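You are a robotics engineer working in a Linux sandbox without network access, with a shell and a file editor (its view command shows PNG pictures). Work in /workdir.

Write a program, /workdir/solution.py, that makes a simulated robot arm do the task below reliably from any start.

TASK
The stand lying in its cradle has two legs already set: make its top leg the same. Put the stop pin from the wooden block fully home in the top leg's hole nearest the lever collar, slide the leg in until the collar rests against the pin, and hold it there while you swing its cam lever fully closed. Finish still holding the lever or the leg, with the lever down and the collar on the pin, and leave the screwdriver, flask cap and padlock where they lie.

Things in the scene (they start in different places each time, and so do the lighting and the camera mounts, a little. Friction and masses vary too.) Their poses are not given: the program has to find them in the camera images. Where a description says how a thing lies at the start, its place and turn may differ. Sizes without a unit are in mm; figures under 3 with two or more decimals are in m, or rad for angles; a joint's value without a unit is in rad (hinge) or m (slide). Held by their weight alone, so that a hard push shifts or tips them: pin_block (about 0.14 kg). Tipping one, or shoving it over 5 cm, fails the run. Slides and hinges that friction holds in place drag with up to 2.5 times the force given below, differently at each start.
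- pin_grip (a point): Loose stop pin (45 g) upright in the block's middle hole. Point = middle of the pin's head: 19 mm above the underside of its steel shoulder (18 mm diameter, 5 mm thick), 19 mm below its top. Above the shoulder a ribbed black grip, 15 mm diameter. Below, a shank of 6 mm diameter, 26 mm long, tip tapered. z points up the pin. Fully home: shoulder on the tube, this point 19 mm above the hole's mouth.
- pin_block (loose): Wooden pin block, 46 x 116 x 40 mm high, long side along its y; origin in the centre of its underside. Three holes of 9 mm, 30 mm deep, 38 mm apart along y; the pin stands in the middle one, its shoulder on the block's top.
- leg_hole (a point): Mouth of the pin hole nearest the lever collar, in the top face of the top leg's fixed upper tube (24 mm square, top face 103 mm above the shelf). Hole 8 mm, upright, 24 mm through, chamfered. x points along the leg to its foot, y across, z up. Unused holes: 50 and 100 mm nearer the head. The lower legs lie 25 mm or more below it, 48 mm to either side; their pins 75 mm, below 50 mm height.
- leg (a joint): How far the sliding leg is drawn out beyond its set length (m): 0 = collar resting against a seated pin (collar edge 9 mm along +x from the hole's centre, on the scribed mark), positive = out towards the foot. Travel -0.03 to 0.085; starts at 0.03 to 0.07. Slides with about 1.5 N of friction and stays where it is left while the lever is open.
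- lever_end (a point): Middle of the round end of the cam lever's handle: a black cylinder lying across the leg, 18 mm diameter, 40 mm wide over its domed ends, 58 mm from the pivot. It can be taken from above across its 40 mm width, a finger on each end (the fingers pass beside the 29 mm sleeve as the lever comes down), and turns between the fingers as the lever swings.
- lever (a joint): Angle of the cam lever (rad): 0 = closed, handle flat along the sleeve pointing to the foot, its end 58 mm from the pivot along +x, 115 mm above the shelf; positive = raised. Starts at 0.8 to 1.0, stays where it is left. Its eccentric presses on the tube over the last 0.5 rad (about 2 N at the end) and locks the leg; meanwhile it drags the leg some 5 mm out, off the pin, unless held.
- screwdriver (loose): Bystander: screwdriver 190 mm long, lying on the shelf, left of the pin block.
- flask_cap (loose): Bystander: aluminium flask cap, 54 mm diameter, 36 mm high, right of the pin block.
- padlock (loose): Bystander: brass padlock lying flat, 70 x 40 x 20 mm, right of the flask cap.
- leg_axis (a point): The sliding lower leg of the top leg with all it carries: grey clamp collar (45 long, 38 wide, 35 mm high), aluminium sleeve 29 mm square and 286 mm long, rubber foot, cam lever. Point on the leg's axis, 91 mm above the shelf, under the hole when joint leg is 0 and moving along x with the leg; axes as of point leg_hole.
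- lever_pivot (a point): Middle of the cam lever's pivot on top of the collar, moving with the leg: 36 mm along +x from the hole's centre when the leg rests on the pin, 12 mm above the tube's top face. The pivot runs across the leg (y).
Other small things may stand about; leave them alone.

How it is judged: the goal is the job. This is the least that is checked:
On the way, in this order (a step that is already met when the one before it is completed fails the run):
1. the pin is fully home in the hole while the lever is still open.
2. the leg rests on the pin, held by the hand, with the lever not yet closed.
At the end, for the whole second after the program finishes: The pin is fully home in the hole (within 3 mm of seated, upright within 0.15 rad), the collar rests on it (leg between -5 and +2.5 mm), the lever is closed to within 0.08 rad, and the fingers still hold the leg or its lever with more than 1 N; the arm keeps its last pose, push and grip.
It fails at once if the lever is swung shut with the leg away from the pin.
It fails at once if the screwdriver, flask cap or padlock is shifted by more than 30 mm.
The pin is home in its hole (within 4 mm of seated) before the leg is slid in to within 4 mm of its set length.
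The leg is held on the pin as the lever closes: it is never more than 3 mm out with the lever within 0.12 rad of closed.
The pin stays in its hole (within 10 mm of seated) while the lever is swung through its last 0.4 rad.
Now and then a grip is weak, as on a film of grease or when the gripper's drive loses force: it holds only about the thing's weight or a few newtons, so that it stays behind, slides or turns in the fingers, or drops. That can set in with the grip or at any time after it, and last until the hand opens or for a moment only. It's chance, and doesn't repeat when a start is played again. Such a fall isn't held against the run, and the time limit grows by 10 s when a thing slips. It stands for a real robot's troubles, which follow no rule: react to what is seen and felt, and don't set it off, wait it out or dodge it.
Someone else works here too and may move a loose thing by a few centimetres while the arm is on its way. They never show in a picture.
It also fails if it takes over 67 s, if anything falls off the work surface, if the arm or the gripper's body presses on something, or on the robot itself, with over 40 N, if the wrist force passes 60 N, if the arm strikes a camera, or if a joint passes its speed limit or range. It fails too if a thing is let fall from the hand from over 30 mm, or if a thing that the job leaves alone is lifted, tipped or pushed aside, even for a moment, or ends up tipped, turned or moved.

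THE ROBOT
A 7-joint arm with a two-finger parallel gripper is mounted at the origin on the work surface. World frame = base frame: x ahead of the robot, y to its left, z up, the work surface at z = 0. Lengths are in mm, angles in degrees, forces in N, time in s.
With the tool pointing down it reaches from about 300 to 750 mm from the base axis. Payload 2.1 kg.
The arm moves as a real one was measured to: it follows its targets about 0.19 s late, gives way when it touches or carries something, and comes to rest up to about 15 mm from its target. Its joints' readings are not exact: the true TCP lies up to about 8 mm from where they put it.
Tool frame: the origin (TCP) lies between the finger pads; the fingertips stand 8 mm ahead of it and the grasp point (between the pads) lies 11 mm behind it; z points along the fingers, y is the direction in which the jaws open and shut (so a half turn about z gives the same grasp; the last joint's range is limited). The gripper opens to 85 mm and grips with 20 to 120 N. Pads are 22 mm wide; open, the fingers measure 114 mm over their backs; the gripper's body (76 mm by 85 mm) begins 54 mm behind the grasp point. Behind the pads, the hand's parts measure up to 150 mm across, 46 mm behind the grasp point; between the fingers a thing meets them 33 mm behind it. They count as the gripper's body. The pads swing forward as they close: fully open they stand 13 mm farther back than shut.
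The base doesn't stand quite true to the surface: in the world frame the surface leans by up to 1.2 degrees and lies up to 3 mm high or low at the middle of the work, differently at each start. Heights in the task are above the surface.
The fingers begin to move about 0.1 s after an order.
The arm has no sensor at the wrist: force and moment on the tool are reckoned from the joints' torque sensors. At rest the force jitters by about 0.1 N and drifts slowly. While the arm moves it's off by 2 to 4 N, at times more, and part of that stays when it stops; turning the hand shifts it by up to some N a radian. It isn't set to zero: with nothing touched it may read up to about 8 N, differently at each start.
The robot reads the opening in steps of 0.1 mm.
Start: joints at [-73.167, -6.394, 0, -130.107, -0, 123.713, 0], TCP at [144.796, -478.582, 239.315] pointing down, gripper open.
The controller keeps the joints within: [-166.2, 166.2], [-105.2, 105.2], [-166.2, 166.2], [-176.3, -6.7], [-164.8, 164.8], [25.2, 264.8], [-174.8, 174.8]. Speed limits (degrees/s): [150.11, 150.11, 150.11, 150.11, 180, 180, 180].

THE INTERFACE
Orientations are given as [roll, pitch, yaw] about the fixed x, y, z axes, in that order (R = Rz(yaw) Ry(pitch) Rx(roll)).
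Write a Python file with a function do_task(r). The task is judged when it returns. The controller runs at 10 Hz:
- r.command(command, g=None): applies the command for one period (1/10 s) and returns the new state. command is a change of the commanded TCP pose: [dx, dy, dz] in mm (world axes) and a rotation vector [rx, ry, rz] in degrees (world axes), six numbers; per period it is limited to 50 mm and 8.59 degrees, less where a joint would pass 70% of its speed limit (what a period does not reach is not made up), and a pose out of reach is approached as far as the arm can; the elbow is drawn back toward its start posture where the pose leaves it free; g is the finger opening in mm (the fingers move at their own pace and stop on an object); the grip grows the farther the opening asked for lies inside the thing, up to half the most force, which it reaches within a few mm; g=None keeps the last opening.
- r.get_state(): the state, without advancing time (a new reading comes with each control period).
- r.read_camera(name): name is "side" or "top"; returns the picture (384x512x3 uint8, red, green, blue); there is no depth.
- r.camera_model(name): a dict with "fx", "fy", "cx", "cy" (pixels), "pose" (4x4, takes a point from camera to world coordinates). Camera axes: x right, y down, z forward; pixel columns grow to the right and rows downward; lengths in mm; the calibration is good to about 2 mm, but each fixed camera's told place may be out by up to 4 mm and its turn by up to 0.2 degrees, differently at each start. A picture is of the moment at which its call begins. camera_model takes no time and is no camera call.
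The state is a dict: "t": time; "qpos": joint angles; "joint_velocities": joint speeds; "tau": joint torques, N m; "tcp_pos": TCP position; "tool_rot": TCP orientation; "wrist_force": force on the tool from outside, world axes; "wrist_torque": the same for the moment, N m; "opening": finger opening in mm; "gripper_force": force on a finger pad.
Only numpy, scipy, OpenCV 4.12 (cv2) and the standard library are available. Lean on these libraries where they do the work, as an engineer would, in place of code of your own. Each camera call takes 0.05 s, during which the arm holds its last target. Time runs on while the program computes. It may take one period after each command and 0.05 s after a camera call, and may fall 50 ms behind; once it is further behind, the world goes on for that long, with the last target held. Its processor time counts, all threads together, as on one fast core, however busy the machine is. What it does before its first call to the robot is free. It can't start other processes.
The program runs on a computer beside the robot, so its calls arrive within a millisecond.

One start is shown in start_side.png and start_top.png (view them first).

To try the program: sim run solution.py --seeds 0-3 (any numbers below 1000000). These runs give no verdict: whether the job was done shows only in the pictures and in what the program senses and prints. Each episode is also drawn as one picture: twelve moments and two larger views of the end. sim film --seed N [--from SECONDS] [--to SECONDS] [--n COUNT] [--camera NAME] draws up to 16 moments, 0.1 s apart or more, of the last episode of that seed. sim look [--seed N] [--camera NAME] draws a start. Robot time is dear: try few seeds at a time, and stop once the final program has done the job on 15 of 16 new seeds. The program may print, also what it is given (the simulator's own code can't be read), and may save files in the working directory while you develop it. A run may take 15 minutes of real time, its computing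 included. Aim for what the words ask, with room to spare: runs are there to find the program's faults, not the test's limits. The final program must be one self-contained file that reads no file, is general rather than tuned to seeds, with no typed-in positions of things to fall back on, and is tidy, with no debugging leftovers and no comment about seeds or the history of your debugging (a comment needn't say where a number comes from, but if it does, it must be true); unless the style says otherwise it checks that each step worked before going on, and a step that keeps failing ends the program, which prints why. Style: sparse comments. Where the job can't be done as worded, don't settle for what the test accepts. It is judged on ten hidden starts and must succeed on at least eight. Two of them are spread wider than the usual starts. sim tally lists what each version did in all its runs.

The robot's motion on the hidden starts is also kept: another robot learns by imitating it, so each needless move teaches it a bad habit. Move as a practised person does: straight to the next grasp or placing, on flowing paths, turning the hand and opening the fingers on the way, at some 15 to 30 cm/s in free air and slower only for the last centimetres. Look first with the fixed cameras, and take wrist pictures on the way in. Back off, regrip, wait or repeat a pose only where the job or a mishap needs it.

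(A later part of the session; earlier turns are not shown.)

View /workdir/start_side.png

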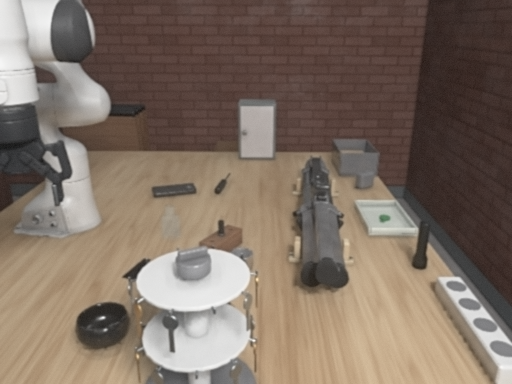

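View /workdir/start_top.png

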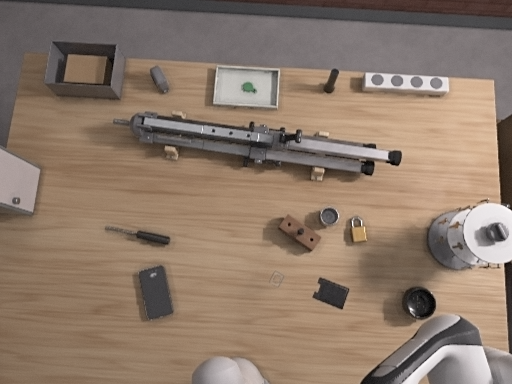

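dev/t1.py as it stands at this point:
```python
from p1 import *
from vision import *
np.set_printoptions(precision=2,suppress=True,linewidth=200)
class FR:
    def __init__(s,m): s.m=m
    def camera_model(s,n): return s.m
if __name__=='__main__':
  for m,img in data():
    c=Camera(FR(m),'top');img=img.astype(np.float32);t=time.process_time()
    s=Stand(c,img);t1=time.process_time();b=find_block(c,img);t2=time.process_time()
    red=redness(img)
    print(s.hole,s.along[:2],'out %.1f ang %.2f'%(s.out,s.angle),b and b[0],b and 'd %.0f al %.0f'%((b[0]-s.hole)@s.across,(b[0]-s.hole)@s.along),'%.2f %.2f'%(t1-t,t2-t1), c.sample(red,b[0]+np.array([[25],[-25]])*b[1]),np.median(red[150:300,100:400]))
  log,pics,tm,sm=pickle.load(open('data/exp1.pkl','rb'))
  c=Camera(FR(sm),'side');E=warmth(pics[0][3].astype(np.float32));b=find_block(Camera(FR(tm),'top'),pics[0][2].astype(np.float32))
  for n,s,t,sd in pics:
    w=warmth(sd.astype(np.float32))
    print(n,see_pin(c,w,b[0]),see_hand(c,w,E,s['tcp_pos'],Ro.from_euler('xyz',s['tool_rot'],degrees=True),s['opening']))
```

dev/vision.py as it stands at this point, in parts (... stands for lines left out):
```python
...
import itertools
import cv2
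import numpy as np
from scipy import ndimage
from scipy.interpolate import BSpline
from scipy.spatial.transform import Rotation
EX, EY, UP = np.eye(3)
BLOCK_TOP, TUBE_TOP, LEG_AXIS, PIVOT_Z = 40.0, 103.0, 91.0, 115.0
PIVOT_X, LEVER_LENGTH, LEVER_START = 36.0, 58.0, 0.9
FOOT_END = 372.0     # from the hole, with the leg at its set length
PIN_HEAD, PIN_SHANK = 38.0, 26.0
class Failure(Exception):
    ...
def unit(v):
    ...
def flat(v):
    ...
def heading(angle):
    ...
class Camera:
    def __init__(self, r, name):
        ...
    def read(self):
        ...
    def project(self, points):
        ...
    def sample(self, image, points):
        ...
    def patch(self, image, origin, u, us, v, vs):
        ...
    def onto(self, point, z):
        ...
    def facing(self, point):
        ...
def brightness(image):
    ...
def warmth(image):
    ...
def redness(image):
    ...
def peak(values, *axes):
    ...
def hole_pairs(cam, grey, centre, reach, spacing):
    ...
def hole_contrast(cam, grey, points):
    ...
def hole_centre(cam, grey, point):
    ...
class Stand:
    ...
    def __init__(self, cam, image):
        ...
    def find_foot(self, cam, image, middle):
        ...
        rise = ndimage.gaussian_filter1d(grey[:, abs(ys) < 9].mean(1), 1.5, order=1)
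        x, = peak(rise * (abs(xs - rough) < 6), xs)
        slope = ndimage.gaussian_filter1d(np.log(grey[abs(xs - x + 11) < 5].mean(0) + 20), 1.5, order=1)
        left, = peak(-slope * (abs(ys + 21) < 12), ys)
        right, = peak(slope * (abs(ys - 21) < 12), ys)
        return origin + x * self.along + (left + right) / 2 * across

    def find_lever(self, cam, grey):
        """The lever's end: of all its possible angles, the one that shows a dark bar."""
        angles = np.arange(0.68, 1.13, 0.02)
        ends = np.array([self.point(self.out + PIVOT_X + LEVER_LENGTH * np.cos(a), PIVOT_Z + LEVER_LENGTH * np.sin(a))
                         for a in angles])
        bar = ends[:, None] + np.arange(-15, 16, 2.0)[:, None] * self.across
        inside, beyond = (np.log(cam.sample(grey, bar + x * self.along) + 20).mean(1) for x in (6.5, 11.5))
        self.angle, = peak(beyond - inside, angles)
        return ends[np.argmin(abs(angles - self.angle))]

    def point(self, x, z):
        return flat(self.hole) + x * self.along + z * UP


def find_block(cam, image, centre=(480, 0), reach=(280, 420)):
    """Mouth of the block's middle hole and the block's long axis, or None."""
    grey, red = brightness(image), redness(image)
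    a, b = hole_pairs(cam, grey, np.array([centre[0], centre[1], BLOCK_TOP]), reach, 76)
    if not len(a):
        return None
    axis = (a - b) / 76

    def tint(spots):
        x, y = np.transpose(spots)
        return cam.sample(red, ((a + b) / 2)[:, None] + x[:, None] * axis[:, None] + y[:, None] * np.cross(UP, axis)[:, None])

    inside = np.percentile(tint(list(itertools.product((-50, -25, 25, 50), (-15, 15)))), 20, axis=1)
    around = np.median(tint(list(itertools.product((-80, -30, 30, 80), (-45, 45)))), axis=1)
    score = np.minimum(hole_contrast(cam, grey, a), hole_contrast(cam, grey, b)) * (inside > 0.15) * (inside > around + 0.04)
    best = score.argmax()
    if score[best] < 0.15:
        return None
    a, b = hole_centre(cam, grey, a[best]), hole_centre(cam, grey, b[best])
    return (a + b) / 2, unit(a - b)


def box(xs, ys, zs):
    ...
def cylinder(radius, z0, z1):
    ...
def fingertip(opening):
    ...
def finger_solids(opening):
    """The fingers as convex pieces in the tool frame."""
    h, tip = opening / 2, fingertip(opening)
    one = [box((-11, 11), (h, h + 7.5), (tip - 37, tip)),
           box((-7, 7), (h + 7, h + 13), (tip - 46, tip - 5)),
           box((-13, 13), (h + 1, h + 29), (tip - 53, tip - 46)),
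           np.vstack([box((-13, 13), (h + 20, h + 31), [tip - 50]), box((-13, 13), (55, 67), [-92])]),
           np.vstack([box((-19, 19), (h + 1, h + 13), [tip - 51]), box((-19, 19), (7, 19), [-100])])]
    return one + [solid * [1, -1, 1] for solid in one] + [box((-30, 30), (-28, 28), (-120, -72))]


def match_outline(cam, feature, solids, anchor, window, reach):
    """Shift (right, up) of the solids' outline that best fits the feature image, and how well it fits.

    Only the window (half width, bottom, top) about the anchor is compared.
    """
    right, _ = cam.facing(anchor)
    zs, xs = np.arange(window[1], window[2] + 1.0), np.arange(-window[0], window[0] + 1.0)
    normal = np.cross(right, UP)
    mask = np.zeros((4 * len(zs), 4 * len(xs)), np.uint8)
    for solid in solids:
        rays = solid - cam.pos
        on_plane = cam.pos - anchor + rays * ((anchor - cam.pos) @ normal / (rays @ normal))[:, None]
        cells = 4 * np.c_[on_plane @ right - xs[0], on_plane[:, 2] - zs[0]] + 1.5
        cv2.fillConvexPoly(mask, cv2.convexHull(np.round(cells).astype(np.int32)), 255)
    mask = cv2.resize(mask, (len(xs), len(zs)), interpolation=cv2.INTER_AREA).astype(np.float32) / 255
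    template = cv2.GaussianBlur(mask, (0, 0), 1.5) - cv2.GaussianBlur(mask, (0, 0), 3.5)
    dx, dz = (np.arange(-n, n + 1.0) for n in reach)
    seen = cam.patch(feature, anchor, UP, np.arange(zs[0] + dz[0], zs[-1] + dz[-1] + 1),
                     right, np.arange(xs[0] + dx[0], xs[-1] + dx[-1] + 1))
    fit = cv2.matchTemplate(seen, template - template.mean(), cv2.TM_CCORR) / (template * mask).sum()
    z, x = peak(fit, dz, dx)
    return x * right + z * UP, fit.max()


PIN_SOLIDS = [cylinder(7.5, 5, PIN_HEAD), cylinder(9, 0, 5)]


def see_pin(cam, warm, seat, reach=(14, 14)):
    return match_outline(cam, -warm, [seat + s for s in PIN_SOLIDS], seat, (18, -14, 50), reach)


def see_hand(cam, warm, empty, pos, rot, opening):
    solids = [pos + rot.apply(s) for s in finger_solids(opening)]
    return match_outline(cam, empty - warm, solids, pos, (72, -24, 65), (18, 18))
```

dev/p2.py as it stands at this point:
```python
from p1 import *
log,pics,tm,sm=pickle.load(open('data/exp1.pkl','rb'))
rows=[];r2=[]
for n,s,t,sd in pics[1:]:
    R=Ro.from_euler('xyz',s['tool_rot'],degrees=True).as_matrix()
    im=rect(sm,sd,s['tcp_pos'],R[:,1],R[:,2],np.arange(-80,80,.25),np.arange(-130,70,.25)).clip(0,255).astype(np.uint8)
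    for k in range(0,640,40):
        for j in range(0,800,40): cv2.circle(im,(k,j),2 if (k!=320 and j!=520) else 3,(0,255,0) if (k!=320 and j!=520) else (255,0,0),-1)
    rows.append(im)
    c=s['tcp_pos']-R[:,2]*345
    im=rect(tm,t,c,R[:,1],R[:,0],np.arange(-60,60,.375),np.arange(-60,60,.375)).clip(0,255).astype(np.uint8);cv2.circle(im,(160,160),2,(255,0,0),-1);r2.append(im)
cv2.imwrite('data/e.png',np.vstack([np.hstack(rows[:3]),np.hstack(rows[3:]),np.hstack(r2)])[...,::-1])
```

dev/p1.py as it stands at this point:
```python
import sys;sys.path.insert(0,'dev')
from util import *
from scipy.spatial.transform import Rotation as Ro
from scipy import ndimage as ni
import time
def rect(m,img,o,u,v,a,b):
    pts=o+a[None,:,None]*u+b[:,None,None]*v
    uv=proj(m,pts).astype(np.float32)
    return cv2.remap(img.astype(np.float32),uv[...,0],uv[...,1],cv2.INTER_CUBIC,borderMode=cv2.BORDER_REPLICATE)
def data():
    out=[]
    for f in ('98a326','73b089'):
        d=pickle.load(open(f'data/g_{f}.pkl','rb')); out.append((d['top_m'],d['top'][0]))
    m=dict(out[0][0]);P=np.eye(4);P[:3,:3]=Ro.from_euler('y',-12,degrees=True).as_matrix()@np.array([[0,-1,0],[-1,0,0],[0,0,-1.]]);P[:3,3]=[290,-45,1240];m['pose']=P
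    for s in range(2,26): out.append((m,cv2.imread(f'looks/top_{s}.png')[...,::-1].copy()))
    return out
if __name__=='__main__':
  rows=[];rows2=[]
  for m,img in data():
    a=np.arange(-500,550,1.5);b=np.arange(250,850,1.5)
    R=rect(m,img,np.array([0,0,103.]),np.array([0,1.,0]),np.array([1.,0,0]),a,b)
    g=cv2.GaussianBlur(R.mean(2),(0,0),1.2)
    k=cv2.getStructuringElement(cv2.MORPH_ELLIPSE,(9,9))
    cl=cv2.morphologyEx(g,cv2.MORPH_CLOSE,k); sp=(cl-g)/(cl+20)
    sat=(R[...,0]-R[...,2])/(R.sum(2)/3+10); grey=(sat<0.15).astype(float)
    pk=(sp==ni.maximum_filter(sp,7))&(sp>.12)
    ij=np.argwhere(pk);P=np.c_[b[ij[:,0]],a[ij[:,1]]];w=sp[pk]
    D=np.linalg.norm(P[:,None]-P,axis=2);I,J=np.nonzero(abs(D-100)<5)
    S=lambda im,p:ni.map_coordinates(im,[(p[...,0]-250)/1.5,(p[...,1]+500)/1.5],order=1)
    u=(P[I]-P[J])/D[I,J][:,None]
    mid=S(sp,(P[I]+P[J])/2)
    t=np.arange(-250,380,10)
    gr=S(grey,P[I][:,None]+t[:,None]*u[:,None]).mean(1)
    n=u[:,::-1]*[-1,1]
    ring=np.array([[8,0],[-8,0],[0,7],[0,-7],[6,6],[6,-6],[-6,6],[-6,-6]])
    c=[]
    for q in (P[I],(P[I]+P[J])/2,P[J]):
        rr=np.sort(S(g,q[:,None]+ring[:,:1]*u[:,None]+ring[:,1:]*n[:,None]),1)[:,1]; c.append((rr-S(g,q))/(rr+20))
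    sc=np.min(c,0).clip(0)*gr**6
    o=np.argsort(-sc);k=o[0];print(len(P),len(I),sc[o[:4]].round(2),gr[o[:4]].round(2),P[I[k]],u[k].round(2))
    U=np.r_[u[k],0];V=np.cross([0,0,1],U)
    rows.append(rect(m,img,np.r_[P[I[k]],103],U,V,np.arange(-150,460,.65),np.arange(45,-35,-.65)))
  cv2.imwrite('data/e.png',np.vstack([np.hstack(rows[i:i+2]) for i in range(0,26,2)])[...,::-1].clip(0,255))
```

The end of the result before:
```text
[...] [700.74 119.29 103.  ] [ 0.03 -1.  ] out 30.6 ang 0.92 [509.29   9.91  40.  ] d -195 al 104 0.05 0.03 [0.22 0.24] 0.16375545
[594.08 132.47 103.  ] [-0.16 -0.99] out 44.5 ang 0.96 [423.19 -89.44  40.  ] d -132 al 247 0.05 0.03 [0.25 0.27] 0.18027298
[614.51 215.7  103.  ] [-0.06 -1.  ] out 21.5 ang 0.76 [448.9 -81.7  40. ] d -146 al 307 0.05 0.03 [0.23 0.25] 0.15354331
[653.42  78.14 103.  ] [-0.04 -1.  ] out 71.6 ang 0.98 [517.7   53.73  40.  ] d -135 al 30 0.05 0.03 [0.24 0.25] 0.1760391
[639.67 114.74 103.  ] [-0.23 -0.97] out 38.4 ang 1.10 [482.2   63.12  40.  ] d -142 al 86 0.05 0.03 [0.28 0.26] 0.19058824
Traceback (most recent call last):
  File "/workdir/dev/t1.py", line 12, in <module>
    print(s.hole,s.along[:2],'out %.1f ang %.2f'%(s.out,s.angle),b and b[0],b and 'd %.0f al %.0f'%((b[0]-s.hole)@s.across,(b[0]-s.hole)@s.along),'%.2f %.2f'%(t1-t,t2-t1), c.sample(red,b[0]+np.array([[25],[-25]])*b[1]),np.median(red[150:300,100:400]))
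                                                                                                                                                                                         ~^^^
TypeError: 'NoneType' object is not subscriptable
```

```bash
cd /workdir; cat > dev/t2.py <<'E'
from t1 import *
rows=[]
for m,img in data():
    img=img.astype(np.float32)[130:290,140:370]
    a=redness(img); g=cv2.GaussianBlur(img,(0,0),.8)
    h=(2*g[...,1]-g[...,0]-g[...,2])/(g.mean(2)+10)
    rows.append(np.vstack([(a-np.median(a))*1000+128,-(h-np.median(h))*1000+128]))
rows+=[rows[0]*0]*2
cv2.imwrite('data/e.png',np.vstack([np.hstack(rows[i:i+7]) for i in range(0,28,7)]).clip(0,255).astype(np.uint8))
E
python3 dev/t2.py
```

View /workdir/data/e.png

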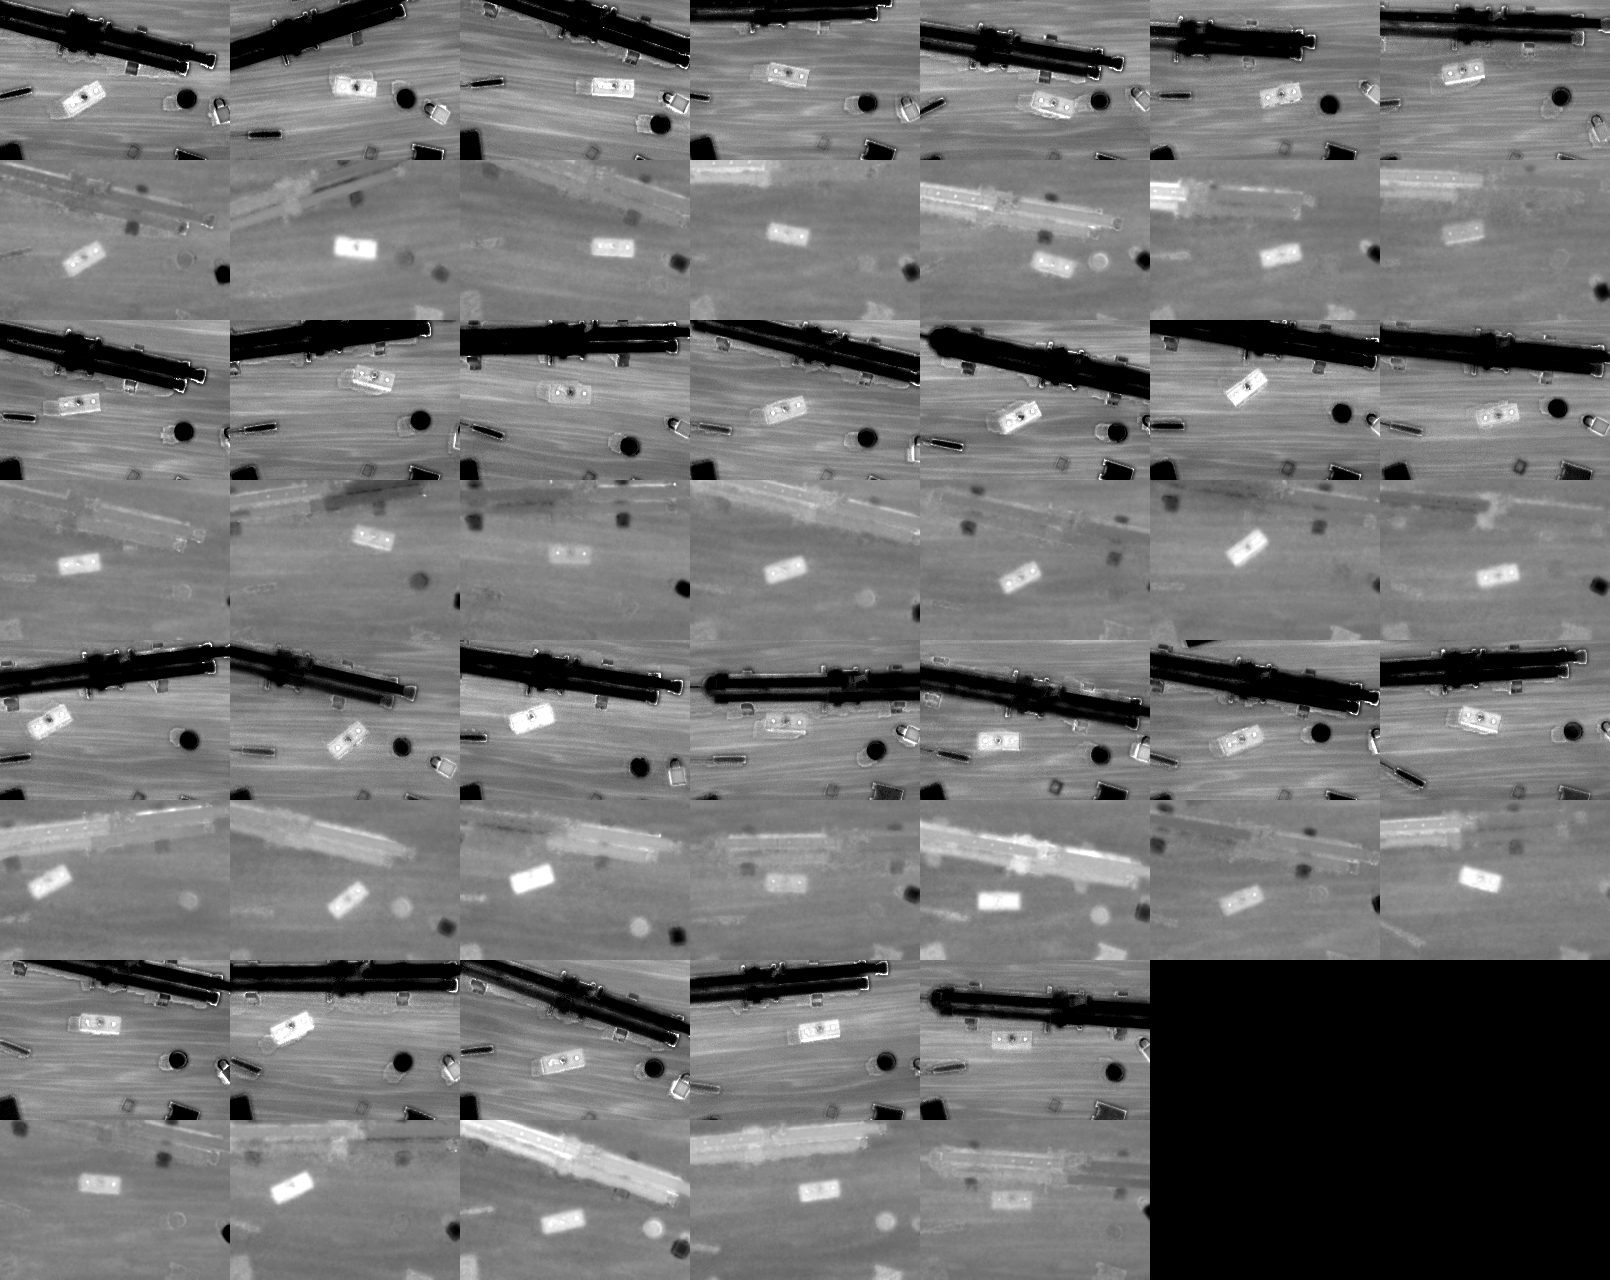

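```bash
cd /workdir; python3 - <<'E'
s=open('dev/vision.py').read()
s=s.replace("inside = np.percentile(tint(list(itertools.product((-50, -25, 25, 50), (-15, 15)))), 20, axis=1)","inside = tint(list(itertools.product((-50, -25, 25, 50), (-14, 14))))")
s=s.replace("* (inside > 0.15) * (inside > around + 0.04)","\n    score *= (inside.min(1) > 0.1) & (inside.mean(1) > around)")
s=s.replace("    best = score.argmax()\n","    best = score.argmax();print(np.sort(score)[::-2][:3],inside[best].min(),inside[best].mean()-around[best])\n")
open('dev/vision.py','w').write(s)
E
python3 dev/t1.py; sed -i 's/;print(np.sort(score).*//' dev/vision.py
```

```text
[0.75 0.06 0.  ] 0.30238298 0.109057814
[632.75 109.41 103.  ] [-0.22 -0.97] out 63.6 ang 1.12 [434.82  46.86  40.  ] d -179 al 105 0.06 0.03 [0.35 0.31] 0.19273743
[0.56 0.04 0.04] 0.27932376 0.09576133
[630.63 129.3  103.  ] [ 0.21 -0.98] out 41.6 ang 0.90 [469.56 -71.96  40.  ] d -199 al 164 0.05 0.03 [0.29 0.32] 0.18093386
[0.66 0.19 0.16] 0.2806954 0.094708696
[686.22 -17.24 103.  ] [-0.32 -0.95] out 58.6 ang 1.07 [ 472.71 -146.08   40.  ] d -161 al 191 0.05 0.03 [0.31 0.35] 0.2
[0.66 0.1  0.1 ] 0.21882209 0.059927702
[700.74 119.29 103.  ] [ 0.03 -1.  ] out 30.6 ang 0.92 [509.29   9.91  40.  ] d -195 al 104 0.05 0.03 [0.22 0.24] 0.16375545
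[0.76 0.23 0.16] 0.24749596 0.07443783
[594.08 132.47 103.  ] [-0.16 -0.99] out 44.5 ang 0.96 [423.19 -89.44  40.  ] d -132 al 247 0.05 0.03 [0.25 0.27] 0.18027298
[0.66 0.19 0.07] 0.23384582 0.08143824
[614.51 215.7  103.  ] [-0.06 -1.  ] out 21.5 ang 0.76 [448.9 -81.7  40. ] d -146 al 307 0.05 0.03 [0.23 0.25] 0.15354331
[0.54 0.12 0.07] 0.23025148 0.06839594
[653.42  78.14 103.  ] [-0.04 -1.  ] out 71.6 ang 0.98 [517.7   53.73  40.  ] d -135 al 30 0.05 0.03 [0.24 0.25] 0.1760391
[0.58 0.23 0.16] 0.22663331 0.05905807
[639.67 114.74 103.  ] [-0.23 -0.97] out 38.4 ang 1.10 [482.2   63.12  40.  ] d -142 al 86 0.05 0.03 [0.28 0.26] 0.19058824
[0.75 0.27 0.12] 0.25419015 0.043952644
[673.67  77.44 103.  ] [ 0.14 -0.99] out 57.1 ang 1.03 [ 558.91 -120.85   40.  ] d -142 al 180 0.05 0.03 [0.28 0.25] 0.19550562
[0.65 0.   0.  ] 0.24129318 0.04479924
[666.14  35.17 103.  ] [ 0.02 -1.  ] out 56.2 ang 0.99 [510.86 -24.95  40.  ] d -157 al 57 0.05 0.03 [0.26 0.24] 0.19294605
[0.48 0.08 0.  ] 0.26076284 0.069530606
[662.68 -22.59 103.  ] [-0.24 -0.97] out 44.6 ang 0.98 [465.57  17.93  40.  ] d -201 al 8 0.05 0.03 [0.29 0.26] 0.18248175
[0.81 0.26 0.09] 0.2838099 0.1177011
[595.52 -68.9  103.  ] [-0.21 -0.98] out 31.5 ang 1.12 [442.31   3.7   40.  ] d -165 al -39 0.05 0.03 [0.31 0.3 ] 0.20047732
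[0.6  0.07 0.  ] 0.29188308 0.11198768
[684.01   9.53 103.  ] [-0.16 -0.99] out 48.7 ang 0.95 [528.29  13.75  40.  ] d -154 al 21 0.05 0.03 [0.34 0.33] 0.1840909
[0.57 0.07 0.  ] 0.255397 0.070659846
[635.47  19.6  103.  ] [-0.09 -1.  ] out 32.1 ang 1.02 [447.96 -46.04  40.  ] d -181 al 82 0.04 0.03 [0.26 0.27] 0.18157895
[0.41 0.15 0.1 ] 0.25643104 0.078796685
[626.39  46.01 103.  ] [ 0.13 -0.99] out 59.2 ang 1.02 [488.22 147.47  40.  ] d -124 al -118 0.05 0.03 [0.27 0.27] 0.1607143
[0.52 0.16 0.1 ] 0.23427977 0.07643609
[650.02 175.63 103.  ] [-0.23 -0.97] out 45.4 ang 0.76 [436.15 -45.03  40.  ] d -158 al 264 0.05 0.03 [0.27 0.24] 0.16011237
[0.46 0.09 0.  ] 0.31276545 0.13720745
[638.37  89.3  103.  ] [-0.15 -0.99] out 55.6 ang 0.87 [497.47  84.75  40.  ] d -139 al 26 0.05 0.03 [0.3  0.31] 0.16521738
[0.54 0.19 0.19] 0.22867487 0.04781483
[586.16 -93.18 103.  ] [ 0.01 -1.  ] out 33.5 ang 1.03 [485.88  16.27  40.  ] d -99 al -111 0.05 0.03 [0.24 0.23] 0.17021276
[0.73 0.27 0.26] 0.24485283 0.0980237
[568.82  30.54 103.  ] [-0.17 -0.98] out 67.3 ang 1.12 [431.88  65.12  40.  ] d -141 al -10 0.05 0.03 [0.27 0.27] 0.14251782
[0.48 0.2  0.15] 0.2518407 0.056155905
[612.37  50.87 103.  ] [-0.17 -0.98] out 36.1 ang 0.88 [435.47  27.55  40.  ] d -170 al 54 0.05 0.03 [0.27 0.27] 0.18320611
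[0.69 0.14 0.09] 0.27457383 0.09275639
[637.23 111.95 103.  ] [ 0.06 -1.  ] out 34.6 ang 0.91 [496.07   3.61  40.  ] d -148 al 99 0.05 0.03 [0.26 0.27] 0.18097447
[0.4  0.07 0.  ] 0.26445565 0.07644665
[713.88  14.65 103.  ] [-0.22 -0.98] out 48.6 ang 0.89 [539.72   4.72  40.  ] d -168 al 48 0.05 0.03 [0.28 0.28] 0.19419643
[0.51 0.13 0.08] 0.2712231 0.12000936
[674.41   8.85 103.  ] [ 0.01 -1.  ] out 49.6 ang 1.05 [529.7  115.35  40.  ] d -144 al -108 0.05 0.03 [0.3  0.29] 0.14967461
[0.69 0.1  0.07] 0.22200704 0.07284257
[634.38  16.57 103.  ] [-0.33 -0.95] out 56.5 ang 1.00 [432.   -4.7  40. ] d -184 al 86 0.05 0.03 [0.26 0.24] 0.14754099
[0.47 0.23 0.18] 0.25730765 0.10045645
[650.83 141.11 103.  ] [ 0.09 -1.  ] out 41.6 ang 0.80 [521.23 -78.91  40.  ] d -149 al 207 0.05 0.03 [0.26 0.28] 0.15428571
[0.48 0.14 0.12] 0.23205192 0.04280685
[582.49 -75.89 103.  ] [-0.06 -1.  ] out 24.1 ang 0.84 [493.72  28.52  40.  ] d -95 al -99 0.05 0.03 [0.26 0.24] 0.18807374
[0.75 0.06 0.  ] 0.30238298 0.109057814
start (array([ 3.8 ,  0.18, -6.59]), np.float32(0.037760857)) (array([-15.86,  -8.52, -18.  ]), np.float32(0.0))
mid (array([ 3.88,  0.19, -5.6 ]), np.float32(0.04036172)) (array([5.21, 0.72, 0.85]), np.float32(0.10948541))
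pin0 (array([ 3.08,  0.15, -6.61]), np.float32(0.039683048)) (array([-7.49, -0.42,  0.98]), np.float32(0.048641082))
pin-25 (array([ 3.14,  0.15, -5.83]), np.float32(0.04104203)) (array([-4.45, -0.23, -0.92]), np.float32(0.09164709))
pin+25 (array([ 3.96,  0.19, -1.43]), np.float32(0.04281096)) (array([3.85, 0.2 , 0.1 ]), np.float32(0.04229766))
hole0 (array([ 3.29,  0.16, -6.09]), np.float32(0.041814186)) (array([-0.12,  0.01, -3.03]), np.float32(0.061006106))
hole-25 (array([ 3.28,  0.16, -8.22]), np.float32(0.0421532)) (array([-1.8 ,  0.2 , -4.26]), np.float32(0.11179099))
```

```bash
cd /workdir; python3 - <<'E'
s=open('dev/vision.py').read()
s=s.replace('''def see_pin(cam, warm, seat, reach=(14, 14)):
    return match_outline(cam, -warm,''','''def see_pin(cam, grey, seat, reach=(14, 14)):
    return match_outline(cam, -grey,''')
s=s.replace("def see_hand(cam, warm, empty","def see_hand(cam, grey, empty").replace("empty - warm","1 - (grey + 10) / (empty + 10)")
s=s.replace("cv2.GaussianBlur(mask, (0, 0), 1.5) - cv2.GaussianBlur(mask, (0, 0), 3.5)","cv2.GaussianBlur(mask, (0, 0), 1.0) - cv2.GaussianBlur(mask, (0, 0), 3.0)")
s=s.replace("box((-11, 11), (h, h + 7.5), (tip - 37, tip)),\n           box((-7, 7), (h + 7, h + 13), (tip - 46, tip - 5))","box((-8, 8), (h + 4, h + 13), (tip - 46, tip - 4))")
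open('dev/vision.py','w').write(s)
E
cat > dev/t3.py <<'E'
from t1 import *
log,pics,tm,sm=pickle.load(open('data/exp1.pkl','rb'))
c=Camera(FR(sm),'side');E=brightness(pics[0][3].astype(np.float32));b=find_block(Camera(FR(tm),'top'),pics[0][2].astype(np.float32))
for n,s,t,sd in pics:
    w=brightness(sd.astype(np.float32))
    print(n,see_pin(c,w,b[0]),see_hand(c,w,E,s['tcp_pos'],Ro.from_euler('xyz',s['tool_rot'],degrees=True),s['opening']))
rows=[]
for f in ('98a326','73b089'):
    d=pickle.load(open(f'data/g_{f}.pkl','rb'));c=Camera(FR(d['side_m']),'side');b=find_block(Camera(FR(d['top_m']),'top'),d['top'][0].astype(np.float32))
    for im in d['side']:
        im=im.astype(np.float32);sh,q=see_pin(c,brightness(im),b[0]);print(sh,q)
    p=c.patch(im,b[0]+sh,UP,np.arange(60,-40,-.2),c.facing(b[0])[0],np.arange(-50,50,.2)).clip(0,255).astype(np.uint8)
    cv2.rectangle(p,(250-37,300-190),(250+37,300),(0,255,0));rows.append(p)
cv2.imwrite('data/e.png',np.hstack(rows)[...,::-1])
E
python3 dev/t3.py
```

View /workdir/data/e.png

```text
start (array([-2.26, -0.11,  0.36]), np.float32(27.57054)) (array([-15.86,  -8.52, -18.  ]), np.float32(0.0))
mid (array([-2.2 , -0.11,  0.35]), np.float32(27.977674)) (array([ 3.85,  0.53, -4.84]), np.float32(0.24015655))
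pin0 (array([-2.16, -0.1 ,  0.09]), np.float32(25.3763)) (array([-2.89, -0.16, -4.5 ]), np.float32(0.28024033))
pin-25 (array([-2.26, -0.11,  0.63]), np.float32(23.028427)) (array([-2.08, -0.11, -6.53]), np.float32(0.14101993))
pin+25 (array([-2.34, -0.11,  0.92]), np.float32(22.856043)) (array([-2.77, -0.14, -3.21]), np.float32(0.27797467))
hole0 (array([-2.38, -0.12,  0.6 ]), np.float32(26.669783)) (array([-2.75,  0.3 , -8.12]), np.float32(0.1470205))
hole-25 (array([-2.3 , -0.11,  0.59]), np.float32(26.405205)) (array([15.14, -1.65, -9.8 ]), np.float32(0.23948286))
[-2.27 -0.11  0.55] 27.445967
[-2.25 -0.11  0.6 ] 27.477169
[-2.16 -0.1   0.35] 27.713326
[ 3.74  0.17 -3.54] 40.282364
[ 3.64  0.16 -3.5 ] 40.637123
[ 3.61  0.16 -3.49] 40.421425
```

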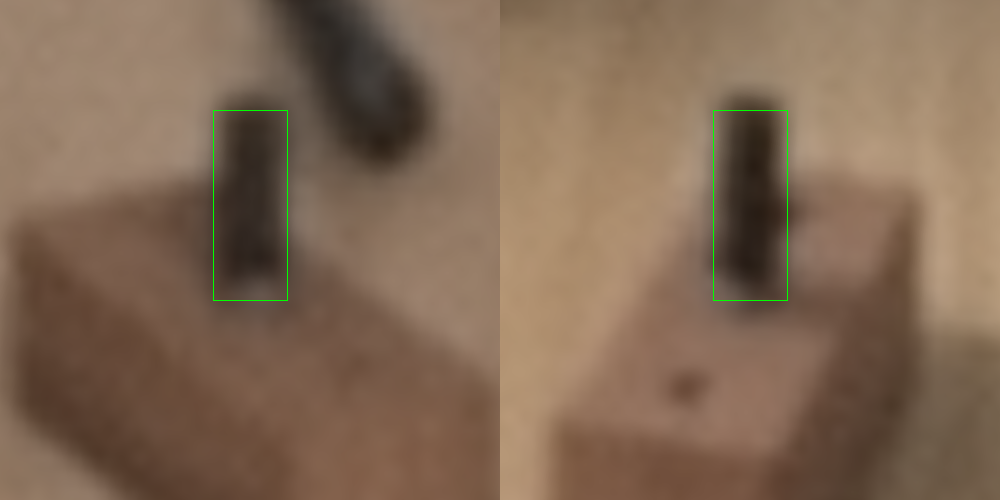

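```bash
cd /workdir; python3 - <<'E'
s=open('dev/vision.py').read()
s=s.replace("PIN_SOLIDS = [cylinder(7.5, 5, PIN_HEAD), cylinder(9, 0, 5)]\n\n\n","").replace("[seat + s for s in PIN_SOLIDS]","[seat + cylinder(7, 5, PIN_HEAD)]")
a=s.index("    def find_lever");b=s.index("    def point(")
s=s[:a]+'''    def find_lever(self, cam, grey):
        """The lever's end, found by the dark bar's edge on the side of the foot."""
        height = PIVOT_Z + LEVER_LENGTH * np.sin(LEVER_START)
        xs = self.out + PIVOT_X + LEVER_LENGTH * np.cos(LEVER_START) + np.arange(-9, 9.1, 0.5)
        inside, beyond = (np.log(cam.patch(grey, self.point(x, height), self.along, xs, self.across, np.arange(-15, 16.0)) + 20)
                          for x in (6.5, 11.5))
        x, = peak((beyond - inside).mean(1), xs)
        return self.point(x, height)

'''+s[b:]
open('dev/vision.py','w').write(s)
E
cat > dev/motion.py <<'E'


# ---------------------------------------------------------------- motion

def hand_down(jaw_angle):
    """Hand pointing down, jaws along the given heading."""
    jaw = heading(jaw_angle)
    return Rotation.from_matrix(np.column_stack([np.cross(jaw, -UP), jaw, -UP]))


def smoothstep(u):
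    u = np.clip(u, 0, 1)
    return u * u * (3 - 2 * u)


class Arm:
    """Position control that learns and cancels the arm's sag and joint friction as it goes."""

    STEP_RESPONSE = ([0.1, 0.2, 0.3, 0.4, 0.5], [0, 0.27, 0.7, 0.96, 1])

    def __init__(self, r):
        self.r = r
        self.take(r.get_state())
        self.ref, self.ref_rot = self.pos.copy(), self.rot
        self.sent, self.sent_rot = self.pos.copy(), self.rot
        self.bias = np.zeros(6)
        self.orders = []
        self.issued = self.t - 0.1

    def take(self, state):
        self.t = state["t"]
        self.pos = np.array(state["tcp_pos"], float)
        self.rot = Rotation.from_euler("xyz", state["tool_rot"], degrees=True)
        self.force = np.array(state["wrist_force"], float)
        self.opening, self.grip = state["opening"], state["gripper_force"]

    def step(self, ref, rot=None, g=None, learn=(1, 1, 1)):
        """One period toward a pose; learn says along which world axes the hand is free of contact."""
        self.ref = np.array(ref, float)
        self.ref_rot = self.ref_rot if rot is None else rot
        target = self.ref + self.bias[:3]
        target_rot = Rotation.from_rotvec(self.bias[3:], degrees=True) * self.ref_rot
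        change = np.r_[target - self.sent, (target_rot * self.sent_rot.inv()).as_rotvec(degrees=True)]
        change /= max(1, np.linalg.norm(change[:3]) / 48, np.linalg.norm(change[3:]) / 8.3)
        self.sent = self.sent + change[:3]
        self.sent_rot = Rotation.from_rotvec(change[3:], degrees=True) * self.sent_rot
        before = self.pos, self.t
        self.take(self.r.command(change, g))
        self.velocity = (self.pos - before[0]) / (self.t - before[1])
        self.orders = self.orders[-5:] + [(self.t - 0.1, change)]
        pending = sum(c * (1 - np.interp(self.t - t, *self.STEP_RESPONSE)) for t, c in self.orders)
        lag = np.r_[self.sent - self.pos, (self.sent_rot * self.rot.inv()).as_rotvec(degrees=True)] - pending
        self.held_back = lag[:3] - self.bias[:3]
        self.bias += np.r_[0.45 * np.array(learn), 0.3, 0.3, 0.3] * (lag - self.bias)
        self.bias = np.clip(self.bias, -np.repeat([20, 4], 3), np.repeat([20, 4], 3))

    def follow(self, points, rot=None, g=None, speed=280, slow=(0, 60), end_speed=15, turn=(0, 0.75), aim=None):
        """Run along a smooth curve shaped by the points, yielding the distance left after each period.

        The last slow[0] mm are taken at slow[1] mm/s. aim() may shift the goal on the way.
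        """
        points = np.vstack([self.ref, points])
        order = min(2, len(points) - 1)
        knots = np.r_[[0] * order, np.linspace(0, 1, len(points) - order + 1), [1] * order]
        curve = BSpline(knots, points, order)(np.linspace(0, 1, 200))
        run = np.r_[0, np.cumsum(np.linalg.norm(np.diff(curve, axis=0), axis=1))]
        length, start_rot = run[-1] + 1e-6, self.ref_rot
        swing = np.zeros(3) if rot is None else (rot * start_rot.inv()).as_rotvec()
        speed = min(speed, length * (turn[1] - turn[0]) / (np.linalg.norm(swing) + 1e-6))
        done, v, shift, period = 0.0, 0.0, np.zeros(3), 0.1
        while done < length:
            left = length - done
            v = min(v + 550 * period, speed, np.sqrt(slow[1] ** 2 + 800 * max(left - slow[0] - v * period, 0)) if slow[0] else speed,
                    np.sqrt(end_speed ** 2 + 600 * left))
            done = min(done + v * period, length)
            if aim:
                shift += np.clip(0.7 * (aim() - shift), -14, 14)
            ref = np.array([np.interp(done, run, c) for c in curve.T]) + shift
            share = smoothstep((done / length - turn[0]) / (turn[1] - turn[0]))
            t = self.t
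            self.step(ref, Rotation.from_rotvec(share * swing) * start_rot, g)
            period = np.clip(self.t - t, 0.1, 0.15)
            yield length - done

    def move(self, *args, **kwargs):
        for _ in self.follow(*args, **kwargs):
            pass

    def squeeze(self, g=0, learn=(0, 0, 0)):
        for n in range(15):
            before = self.opening
            self.step(self.ref, g=g, learn=learn)
            if n >= 2 and abs(self.opening - before) < 0.5:
                break


# ---------------------------------------------------------------- the job

PIN_OPENING, LEVER_OPENING = 40, 66
GRIP_HEIGHT = 21.0    # TCP above the underside of the pin's shoulder


class Job:
    def __init__(self, r):
        self.top, self.side = Camera(r, "top"), Camera(r, "side")
        self.first_top = self.top.read()
        self.empty = brightness(self.side.read())
        self.stand = Stand(self.top, self.first_top)
        self.arm = Arm(r)

    def run(self):
        arm, stand = self.arm, self.stand
        seat, _ = find_block(self.top, self.first_top)
        side_shift, q = see_pin(self.side, self.empty, seat)
        print("seat", seat, "hole", stand.hole, stand.along, "out", stand.out, "lever", (stand.lever - stand.hole) @ stand.along - stand.out, side_shift, q)
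        right, away = self.side.facing(seat)
        rot = hand_down(np.arctan2(-right[1], -right[0]))
        goal = seat + GRIP_HEIGHT * UP
        sights, self.offset = [], np.zeros(3)
        for left in arm.follow([goal + 170 * UP, goal + 5 * UP, goal], rot, PIN_OPENING, slow=(30, 70), turn=(0, 0.6), aim=lambda: self.offset):
            if 15 < left < 260:
                grey = brightness(self.side.read())
                shift, fit = see_hand(self.side, grey, self.empty, arm.pos, arm.rot, arm.opening)
                print("  %.2f left %.0f" % (arm.t, left), arm.velocity, "hand", shift, "%.2f" % fit, "pin", *see_pin(self.side, grey, seat))
                if fit > 0.12:
                    sights.append(shift + 4 * UP)
                    self.offset = side_shift - np.median(sights[-5:], axis=0)
            if 40 < left < 100 or left > 260:
                self.top.read()
        for _ in range(2):
            arm.step(goal + self.offset)
        print("at pin", arm.pos - goal - self.offset, "offset", self.offset)
        grasp = arm.pos.copy()
        self.side.read()
        arm.squeeze()
        print("gripped", arm.opening, arm.grip, arm.pos - grasp)
        self.offset = self.offset + (arm.pos - goal - self.offset) * [0, 1, 1]
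        home = stand.hole + GRIP_HEIGHT * UP + self.offset
        above = home + (PIN_SHANK + 8) * UP
        high = above[2] + 40
        for left in arm.follow([arm.ref + 30 * UP, flat(arm.ref) + high * UP, flat(above) + high * UP, above + 10 * UP, above], slow=(20, 50), speed=250, end_speed=30):
            self.side.read()
            if left < 20:
                self.top.read()
        for _ in range(10):
            arm.step(above)
            print("  hover", arm.pos - above)
            if np.linalg.norm(flat(arm.pos - above)) < 0.8 and np.linalg.norm(flat(arm.velocity)) < 6:
                break
        self.side.read()
        f0 = arm.force
        still = 0
        for _ in range(30):
            z = max(arm.ref[2] - 4.5, arm.pos[2] - 14)
            free = arm.pos[2] > home[2] + PIN_SHANK + 2
            arm.step(flat(home) + z * UP, learn=(free, free, 0))
            print("  ins", arm.pos - home, arm.force - f0, arm.held_back)
            still = still + 1 if abs(arm.velocity[2]) < 5 and arm.held_back[2] < -5 else 0
            if still >= 2:
                break
        self.side.read()
        if arm.pos[2] - home[2] > 13:
            raise Failure("missed")
        self.offset = self.offset + arm.pos - home
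        arm.step(arm.pos, g=LEVER_OPENING, learn=(0, 0, 0))
        arm.step(arm.ref, learn=(0, 0, 0))
        rot = hand_down(np.arctan2(-stand.across[1], -stand.across[0]))
        goal = stand.lever + self.offset - 9 * UP
        for _ in arm.follow([arm.ref + 30 * UP, goal + 15 * UP - 20 * stand.along, goal], rot, speed=170):
            pass
        for _ in range(2):
            arm.step(goal)
        self.side.read()
        f0 = arm.force
        arm.squeeze()
        self.side.read()
        frame = np.array([stand.along, stand.across, UP])
        pivot = stand.point(PIVOT_X, PIVOT_Z) + self.offset - 9 * UP
        print("lever", arm.opening, arm.grip, frame @ (arm.pos - goal), frame @ (arm.pos - pivot))
        start, still = arm.pos.copy(), 0
        x = 0
        for _ in range(40):
            x = max(x - 7, (arm.pos - start) @ stand.along - 22)
            arm.step(start + x * stand.along, learn=(0, 0, 0))
            print("  slide", frame @ (arm.pos - pivot), frame @ (arm.force - f0), frame @ arm.held_back, arm.opening, arm.grip)
            still = still + 1 if abs(arm.velocity @ stand.along) < 5 and arm.held_back @ stand.along < -8 else 0
            if still >= 1:
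                break
        self.side.read()
        print("slid", (start - arm.pos) @ stand.along, "out", stand.out)
        for a in np.r_[np.arange(0.85, -0.2, -0.06), [-0.2] * 4]:
            arm.step(pivot + (LEVER_LENGTH * np.cos(max(a, 0)) - 20) * stand.along + LEVER_LENGTH * np.sin(a) * UP, learn=(0, 0, 0))
            p = frame @ (arm.pos - pivot)
            print("  swing %.2f" % a, p, "r %.1f a %.2f" % (np.hypot(p[0], p[2]), np.arctan2(p[2], p[0])), frame @ (arm.force - f0), arm.opening, arm.grip)
        self.side.read()


def do_task(r):
    try:
        Job(r).run()
    except Failure as why:
        print("Stopped:", why)
E
cat > dev/rec.py <<'E'


_task = do_task
class _Rec:
    def __init__(s, r): s.r = r; s.log = []; s.last = None
    def command(s, c, g=None):
        s.last = s.r.command(c, g); s.log.append(('cmd', np.array(c), g, s.last)); return s.last
    def get_state(s):
        s.last = s.r.get_state(); return s.last
    def read_camera(s, n):
        st = s.r.get_state(); im = s.r.read_camera(n); s.log.append(('pic', n, im, st)); return im
    def camera_model(s, n): return s.r.camera_model(n)
def do_task(r):
    import pickle, hashlib, os
    np.set_printoptions(precision=1, suppress=True, linewidth=200)
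    rec = _Rec(r)
    h = hashlib.md5(np.asarray(r.camera_model('top')['pose']).tobytes()).hexdigest()[:6]
    try: _task(rec)
    finally:
        k = len(os.listdir('runs')); name = f'runs/{h}_{k}.pkl'
        print('END', name, rec.last['t'])
        pickle.dump((rec.log, r.camera_model('top'), r.camera_model('side')), open(name, 'wb'))
E
mkdir -p runs; cat dev/vision.py dev/motion.py dev/rec.py > dev/try.py; sim run dev/try.py --seeds 0
```

```text
seed 0: ran (17.22 s, 0.12 s of it while the program computed)
  peaks (forces smoothed over 0.04 s; joint_speed as a share of its limit): {'wrist_N': 14.32, 'joint_speed': 0.36}
  printed:
    seat [434.8  46.9  40. ] hole [632.8 109.4 103. ] [-0.2 -1.  -0. ] out 63.56749433442786 lever 68.69172666459949 [-2.4 -0.1  1. ] 34.746635
      2.07 left 230 [ 98.6 247.8 -32.2] hand [-0.9 -0.1 -6.4] 0.18 pin [-2.3 -0.1  0.8] 34.051758
      2.22 left 188 [100.  237.  -28.8] hand [-1.8 -0.2 -6.4] 0.17 pin [-2.3 -0.1  0.9] 34.44008
      2.37 left 146 [128.2 222.9 -31.9] hand [-1.4 -0.2 -7.1] 0.17 pin [-2.3 -0.1  0.9] 34.481678
      2.52 left 108 [149.3 226.9 -57.4] hand [-1.9 -0.2 -6.6] 0.16 pin [-2.3 -0.1  0.9] 34.250534
      2.67 left 79 [ 136.   208.3 -106.3] hand [-2.4 -0.2 -5.6] 0.21 pin [-2.3 -0.1  0.8] 34.490017
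      2.87 left 58 [  66.2   97.6 -157.2] hand [-2.3 -0.1 -4.4] 0.26 pin [-2.3 -0.1  0.9] 33.31258
      3.07 left 43 [  21.6   18.4 -130.8] hand [-3.  -0.2 -3.8] 0.28 pin [-2.3 -0.1  0.9] 31.893904
      3.27 left 32 [ 11.7   4.  -82.2] hand [-2.7 -0.1 -3.7] 0.29 pin [-2.4 -0.1  1.3] 29.159464
      3.42 left 22 [ 12.4  -5.9 -51.9] hand [-2.7 -0.1 -3.7] 0.28 pin [-2.2 -0.1  1.4] 28.597963
    at pin [1.7 1.2 1.1] offset [0.3 0.  0.7]
    gripped 13.328 71.48469668347389 [ 0.9  1.4 -3.8]
      hover [-1.3 -0.9  4.8]
      hover [-1.2 -1.3  3. ]
      hover [ 0.  -1.5  2.2]
      hover [ 1.5 -1.4  1.6]
      hover [ 2.4 -1.2  0.6]
      hover [ 2.9 -1.1 -0.8]
      hover [ 3.2 -1.2 -2.1]
      hover [ 3.3 -1.1 -3.1]
      hover [ 3.4 -0.6 -3.8]
      hover [ 3.5 -0.1 -4.1]
      ins [ 3.1  0.4 30.3] [0.9 0.8 0.1] [-1.8 -0.3  2. ]
      ins [ 2.7  0.5 30.1] [-0.   0.7  0.7] [-1.2 -0.3  1.7]
      ins [ 2.   0.4 28. ] [-0.4  0.4  1.8] [-0.6 -0.2  1.3]
      ins [ 0.6 -0.  24.4] [-1.4  0.6  0.8] [0.3 0.2 0.9]
      ins [-0.3 -0.8 20.9] [1.5 0.1 0.7] [ 0.5  0.8 -0. ]
      ins [-0.4 -1.2 18.2] [ 1.2 -0.3 -0.1] [ 0.4  1.1 -1.9]
      ins [-0.6 -1.1 16. ] [1.8 0.5 1. ] [ 0.5  1.1 -4.2]
      ins [-0.6 -1.2 13.7] [1.2 2.  0.6] [ 0.6  1.2 -5.9]
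      ins [-0.6 -1.2 11.4] [1.6 0.6 1.5] [ 0.6  1.2 -6.7]
      ins [-0.5 -1.2  9.1] [-0.3 -0.5  0.7] [ 0.5  1.2 -6.9]
      ins [-0.5 -1.2  6.8] [ 1.1 -0.2  1.1] [ 0.5  1.2 -6.9]
      ins [-0.4 -1.2  4.6] [1.6 0.4 1.8] [ 0.4  1.2 -7. ]
      ins [-0.4 -1.2  2.4] [-0.9  0.5 15.8] [ 0.4  1.2 -7.2]
      ins [-0.4 -1.2  2.4] [-0.   0.6  8.7] [ 0.4  1.2 -9.4]
      ins [-0.4 -1.2  2.4] [-0.2  0.4  9.5] [  0.4   1.2 -11.6]
    lever 37.184000000000005 62.3806731775403 [-3.4  2.   2.3] [92.9  2.  47.7]
      slide [92.9  2.  47.7] [-1.9  4.   1.5] [ 3.4 -2.  -2.3] 37.184000000000005 62.394657991826534
      slide [92.6  2.  47.8] [1.  4.1 1. ] [ 0.8 -1.5 -1.7] 37.184000000000005 62.39943712949753
      slide [91.   2.1 48.1] [ 3.   4.8 -0.3] [-3.9 -0.6 -1.1] 37.184000000000005 62.37022764980793
      slide [87.1  2.  48.8] [ 3.8  4.9 -2.5] [-7.6 -0.1 -1.2] 37.184000000000005 62.26242173463106
      slide [82.2  1.9 49.4] [ 2.7  3.3 -2.5] [-8.7  0.1 -1.7] 37.184000000000005 62.1825210750103
      slide [77.6  2.  49.4] [3.4 4.2 1.8] [-8.5  0.  -1.7] 37.184000000000005 62.285724096000195
      slide [73.1  2.  49.5] [ 3.3  6.3 -0.4] [-8.   0.  -1.8] 37.184000000000005 62.28051792830229
      slide [68.3  2.  49.6] [2.8 5.7 0. ] [-7.7  0.  -1.8] 37.184000000000005 62.27923057973385
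      slide [63.5  2.  49.6] [ 3.8  5.6 -1.5] [-7.5  0.  -1.9] 37.184000000000005 62.27957848459482
      slide [58.6  2.  49.7] [ 1.3  5.8 -0.4] [-7.2 -0.  -2. ] 37.184000000000005 62.27938659489155
      slide [53.5  2.1 49.7] [4.9 5.  0.3] [-6.9 -0.  -2. ] 37.184000000000005 62.27799095213413
      slide [48.4  2.1 49.8] [4.8 5.6 0.8] [-6.6 -0.  -2.1] 37.184000000000005 62.27712146937847
      slide [43.1  2.1 49.9] [2.7 5.8 1.1] [-6.2 -0.1 -2.2] 37.184000000000005 62.276028357446194
      slide [37.7  2.1 49.9] [4.1 2.8 0.1] [-5.8 -0.1 -2.2] 37.184000000000005 62.27560479193926
      slide [32.2  2.1 50. ] [ 5.9  4.2 -1.4] [-5.5 -0.1 -2.3] 37.184000000000005 62.27441791445017
      slide [26.7  2.1 50.1] [4.1 4.  0.6] [-5.3 -0.1 -2.4] 37.184000000000005 62.28025060147047
      slide [24.5  2.  50.9] [ 7.6  2.4 -0.6] [-8.5 -0.  -3.2] 37.184000000000005 62.3507609590888
      slide [24.6  2.1 50.8] [8.8 1.9 1. ] [-14.   -0.1  -3.1] 37.184000000000005 62.435948364436626
    slid 68.32681945272486 out 63.56749433442786
      swing 0.85 [24.7  2.2 50.8] r 56.5 a 1.12 [9.5 3.2 1.1] 37.184000000000005 62.47465644031763
      swing 0.79 [25.1  2.2 50.7] r 56.5 a 1.11 [5.3 3.1 2.1] 37.184000000000005 62.559716664254665
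      swing 0.73 [25.2  2.1 50.6] r 56.5 a 1.11 [4.3 2.8 2.9] 37.184000000000005 62.6049704477191
      swing 0.67 [25.4  2.1 50.5] r 56.5 a 1.10 [2.8 2.8 3.6] 37.184000000000005 62.661969400942326
      swing 0.61 [25.9  2.  50.2] r 56.5 a 1.09 [1.9 3.2 4.3] 37.184000000000005 62.66906227916479
      swing 0.55 [27.2  2.1 49.3] r 56.3 a 1.07 [1.7 2.3 6.4] 37.184000000000005 62.816043980419636
      swing 0.49 [28.9  2.1 48.2] r 56.2 a 1.03 [1.1 1.7 8.7] 37.184000000000005 62.9539331048727
      swing 0.43 [30.5  2.1 47. ] r 56.0 a 1.00 [ 1.8  2.1 10.8] 37.184000000000005 63.11228133738041
      swing 0.37 [31.8  2.1 45.9] r 55.9 a 0.96 [ 1.7  0.8 12.8] 37.184000000000005 63.24088901281357
      swing 0.31 [33.2  2.1 44.8] r 55.7 a 0.93 [ 2.4  0.3 12.9] 37.184000000000005 63.36349982768297
      swing 0.25 [34.5  2.2 43.5] r 55.6 a 0.90 [ 0.9 -1.2 14.2] 37.184000000000005 63.466795943677425
      swing 0.19 [36.1  2.1 42.1] r 55.4 a 0.86 [ 2.2  0.3 15.1] 37.184000000000005 63.50890215486288
      swing 0.13 [37.9  2.1 40.1] r 55.2 a 0.81 [ 3.   1.7 14. ] 37.184000000000005 63.545196019113064
      swing 0.07 [39.8  2.1 38. ] r 55.0 a 0.76 [ 2.2  1.6 14.4] 37.184000000000005 63.60146105289459
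      swing 0.01 [41.6  2.1 35.8] r 54.8 a 0.71 [ 3.2  0.5 15.5] 37.184000000000005 63.63422144204378
      swing -0.05 [43.2  2.1 33.4] r 54.7 a 0.66 [ 4.9  1.9 15.8] 37.184000000000005 63.69620069861412
      swing -0.11 [45.   2.1 30.6] r 54.5 a 0.60 [ 5.2  2.4 14.9] 37.184000000000005 63.752215169370174
      swing -0.17 [46.9  2.2 27.3] r 54.3 a 0.53 [ 6.   0.7 14.7] 37.184000000000005 63.80089044570923
      swing -0.20 [48.7  2.2 23.6] r 54.1 a 0.45 [ 8.   0.9 14.6] 37.184000000000005 63.84949844330549
      swing -0.20 [50.2  2.2 19.9] r 54.0 a 0.38 [ 6.2  4.7 14.9] 37.184000000000005 63.855694122612476
      swing -0.20 [51.2  2.2 16.9] r 53.9 a 0.32 [ 4.7  3.6 13.5] 37.184000000000005 63.83946977555752
      swing -0.20 [51.7  2.2 15.1] r 53.9 a 0.28 [ 6.3  1.4 11.7] 37.184000000000005 63.85536778718233
    END runs/98a326_0.pkl 15.8167
seed 0 drawn, picture: /workdir/pics/film_4_0.png
1 run
```

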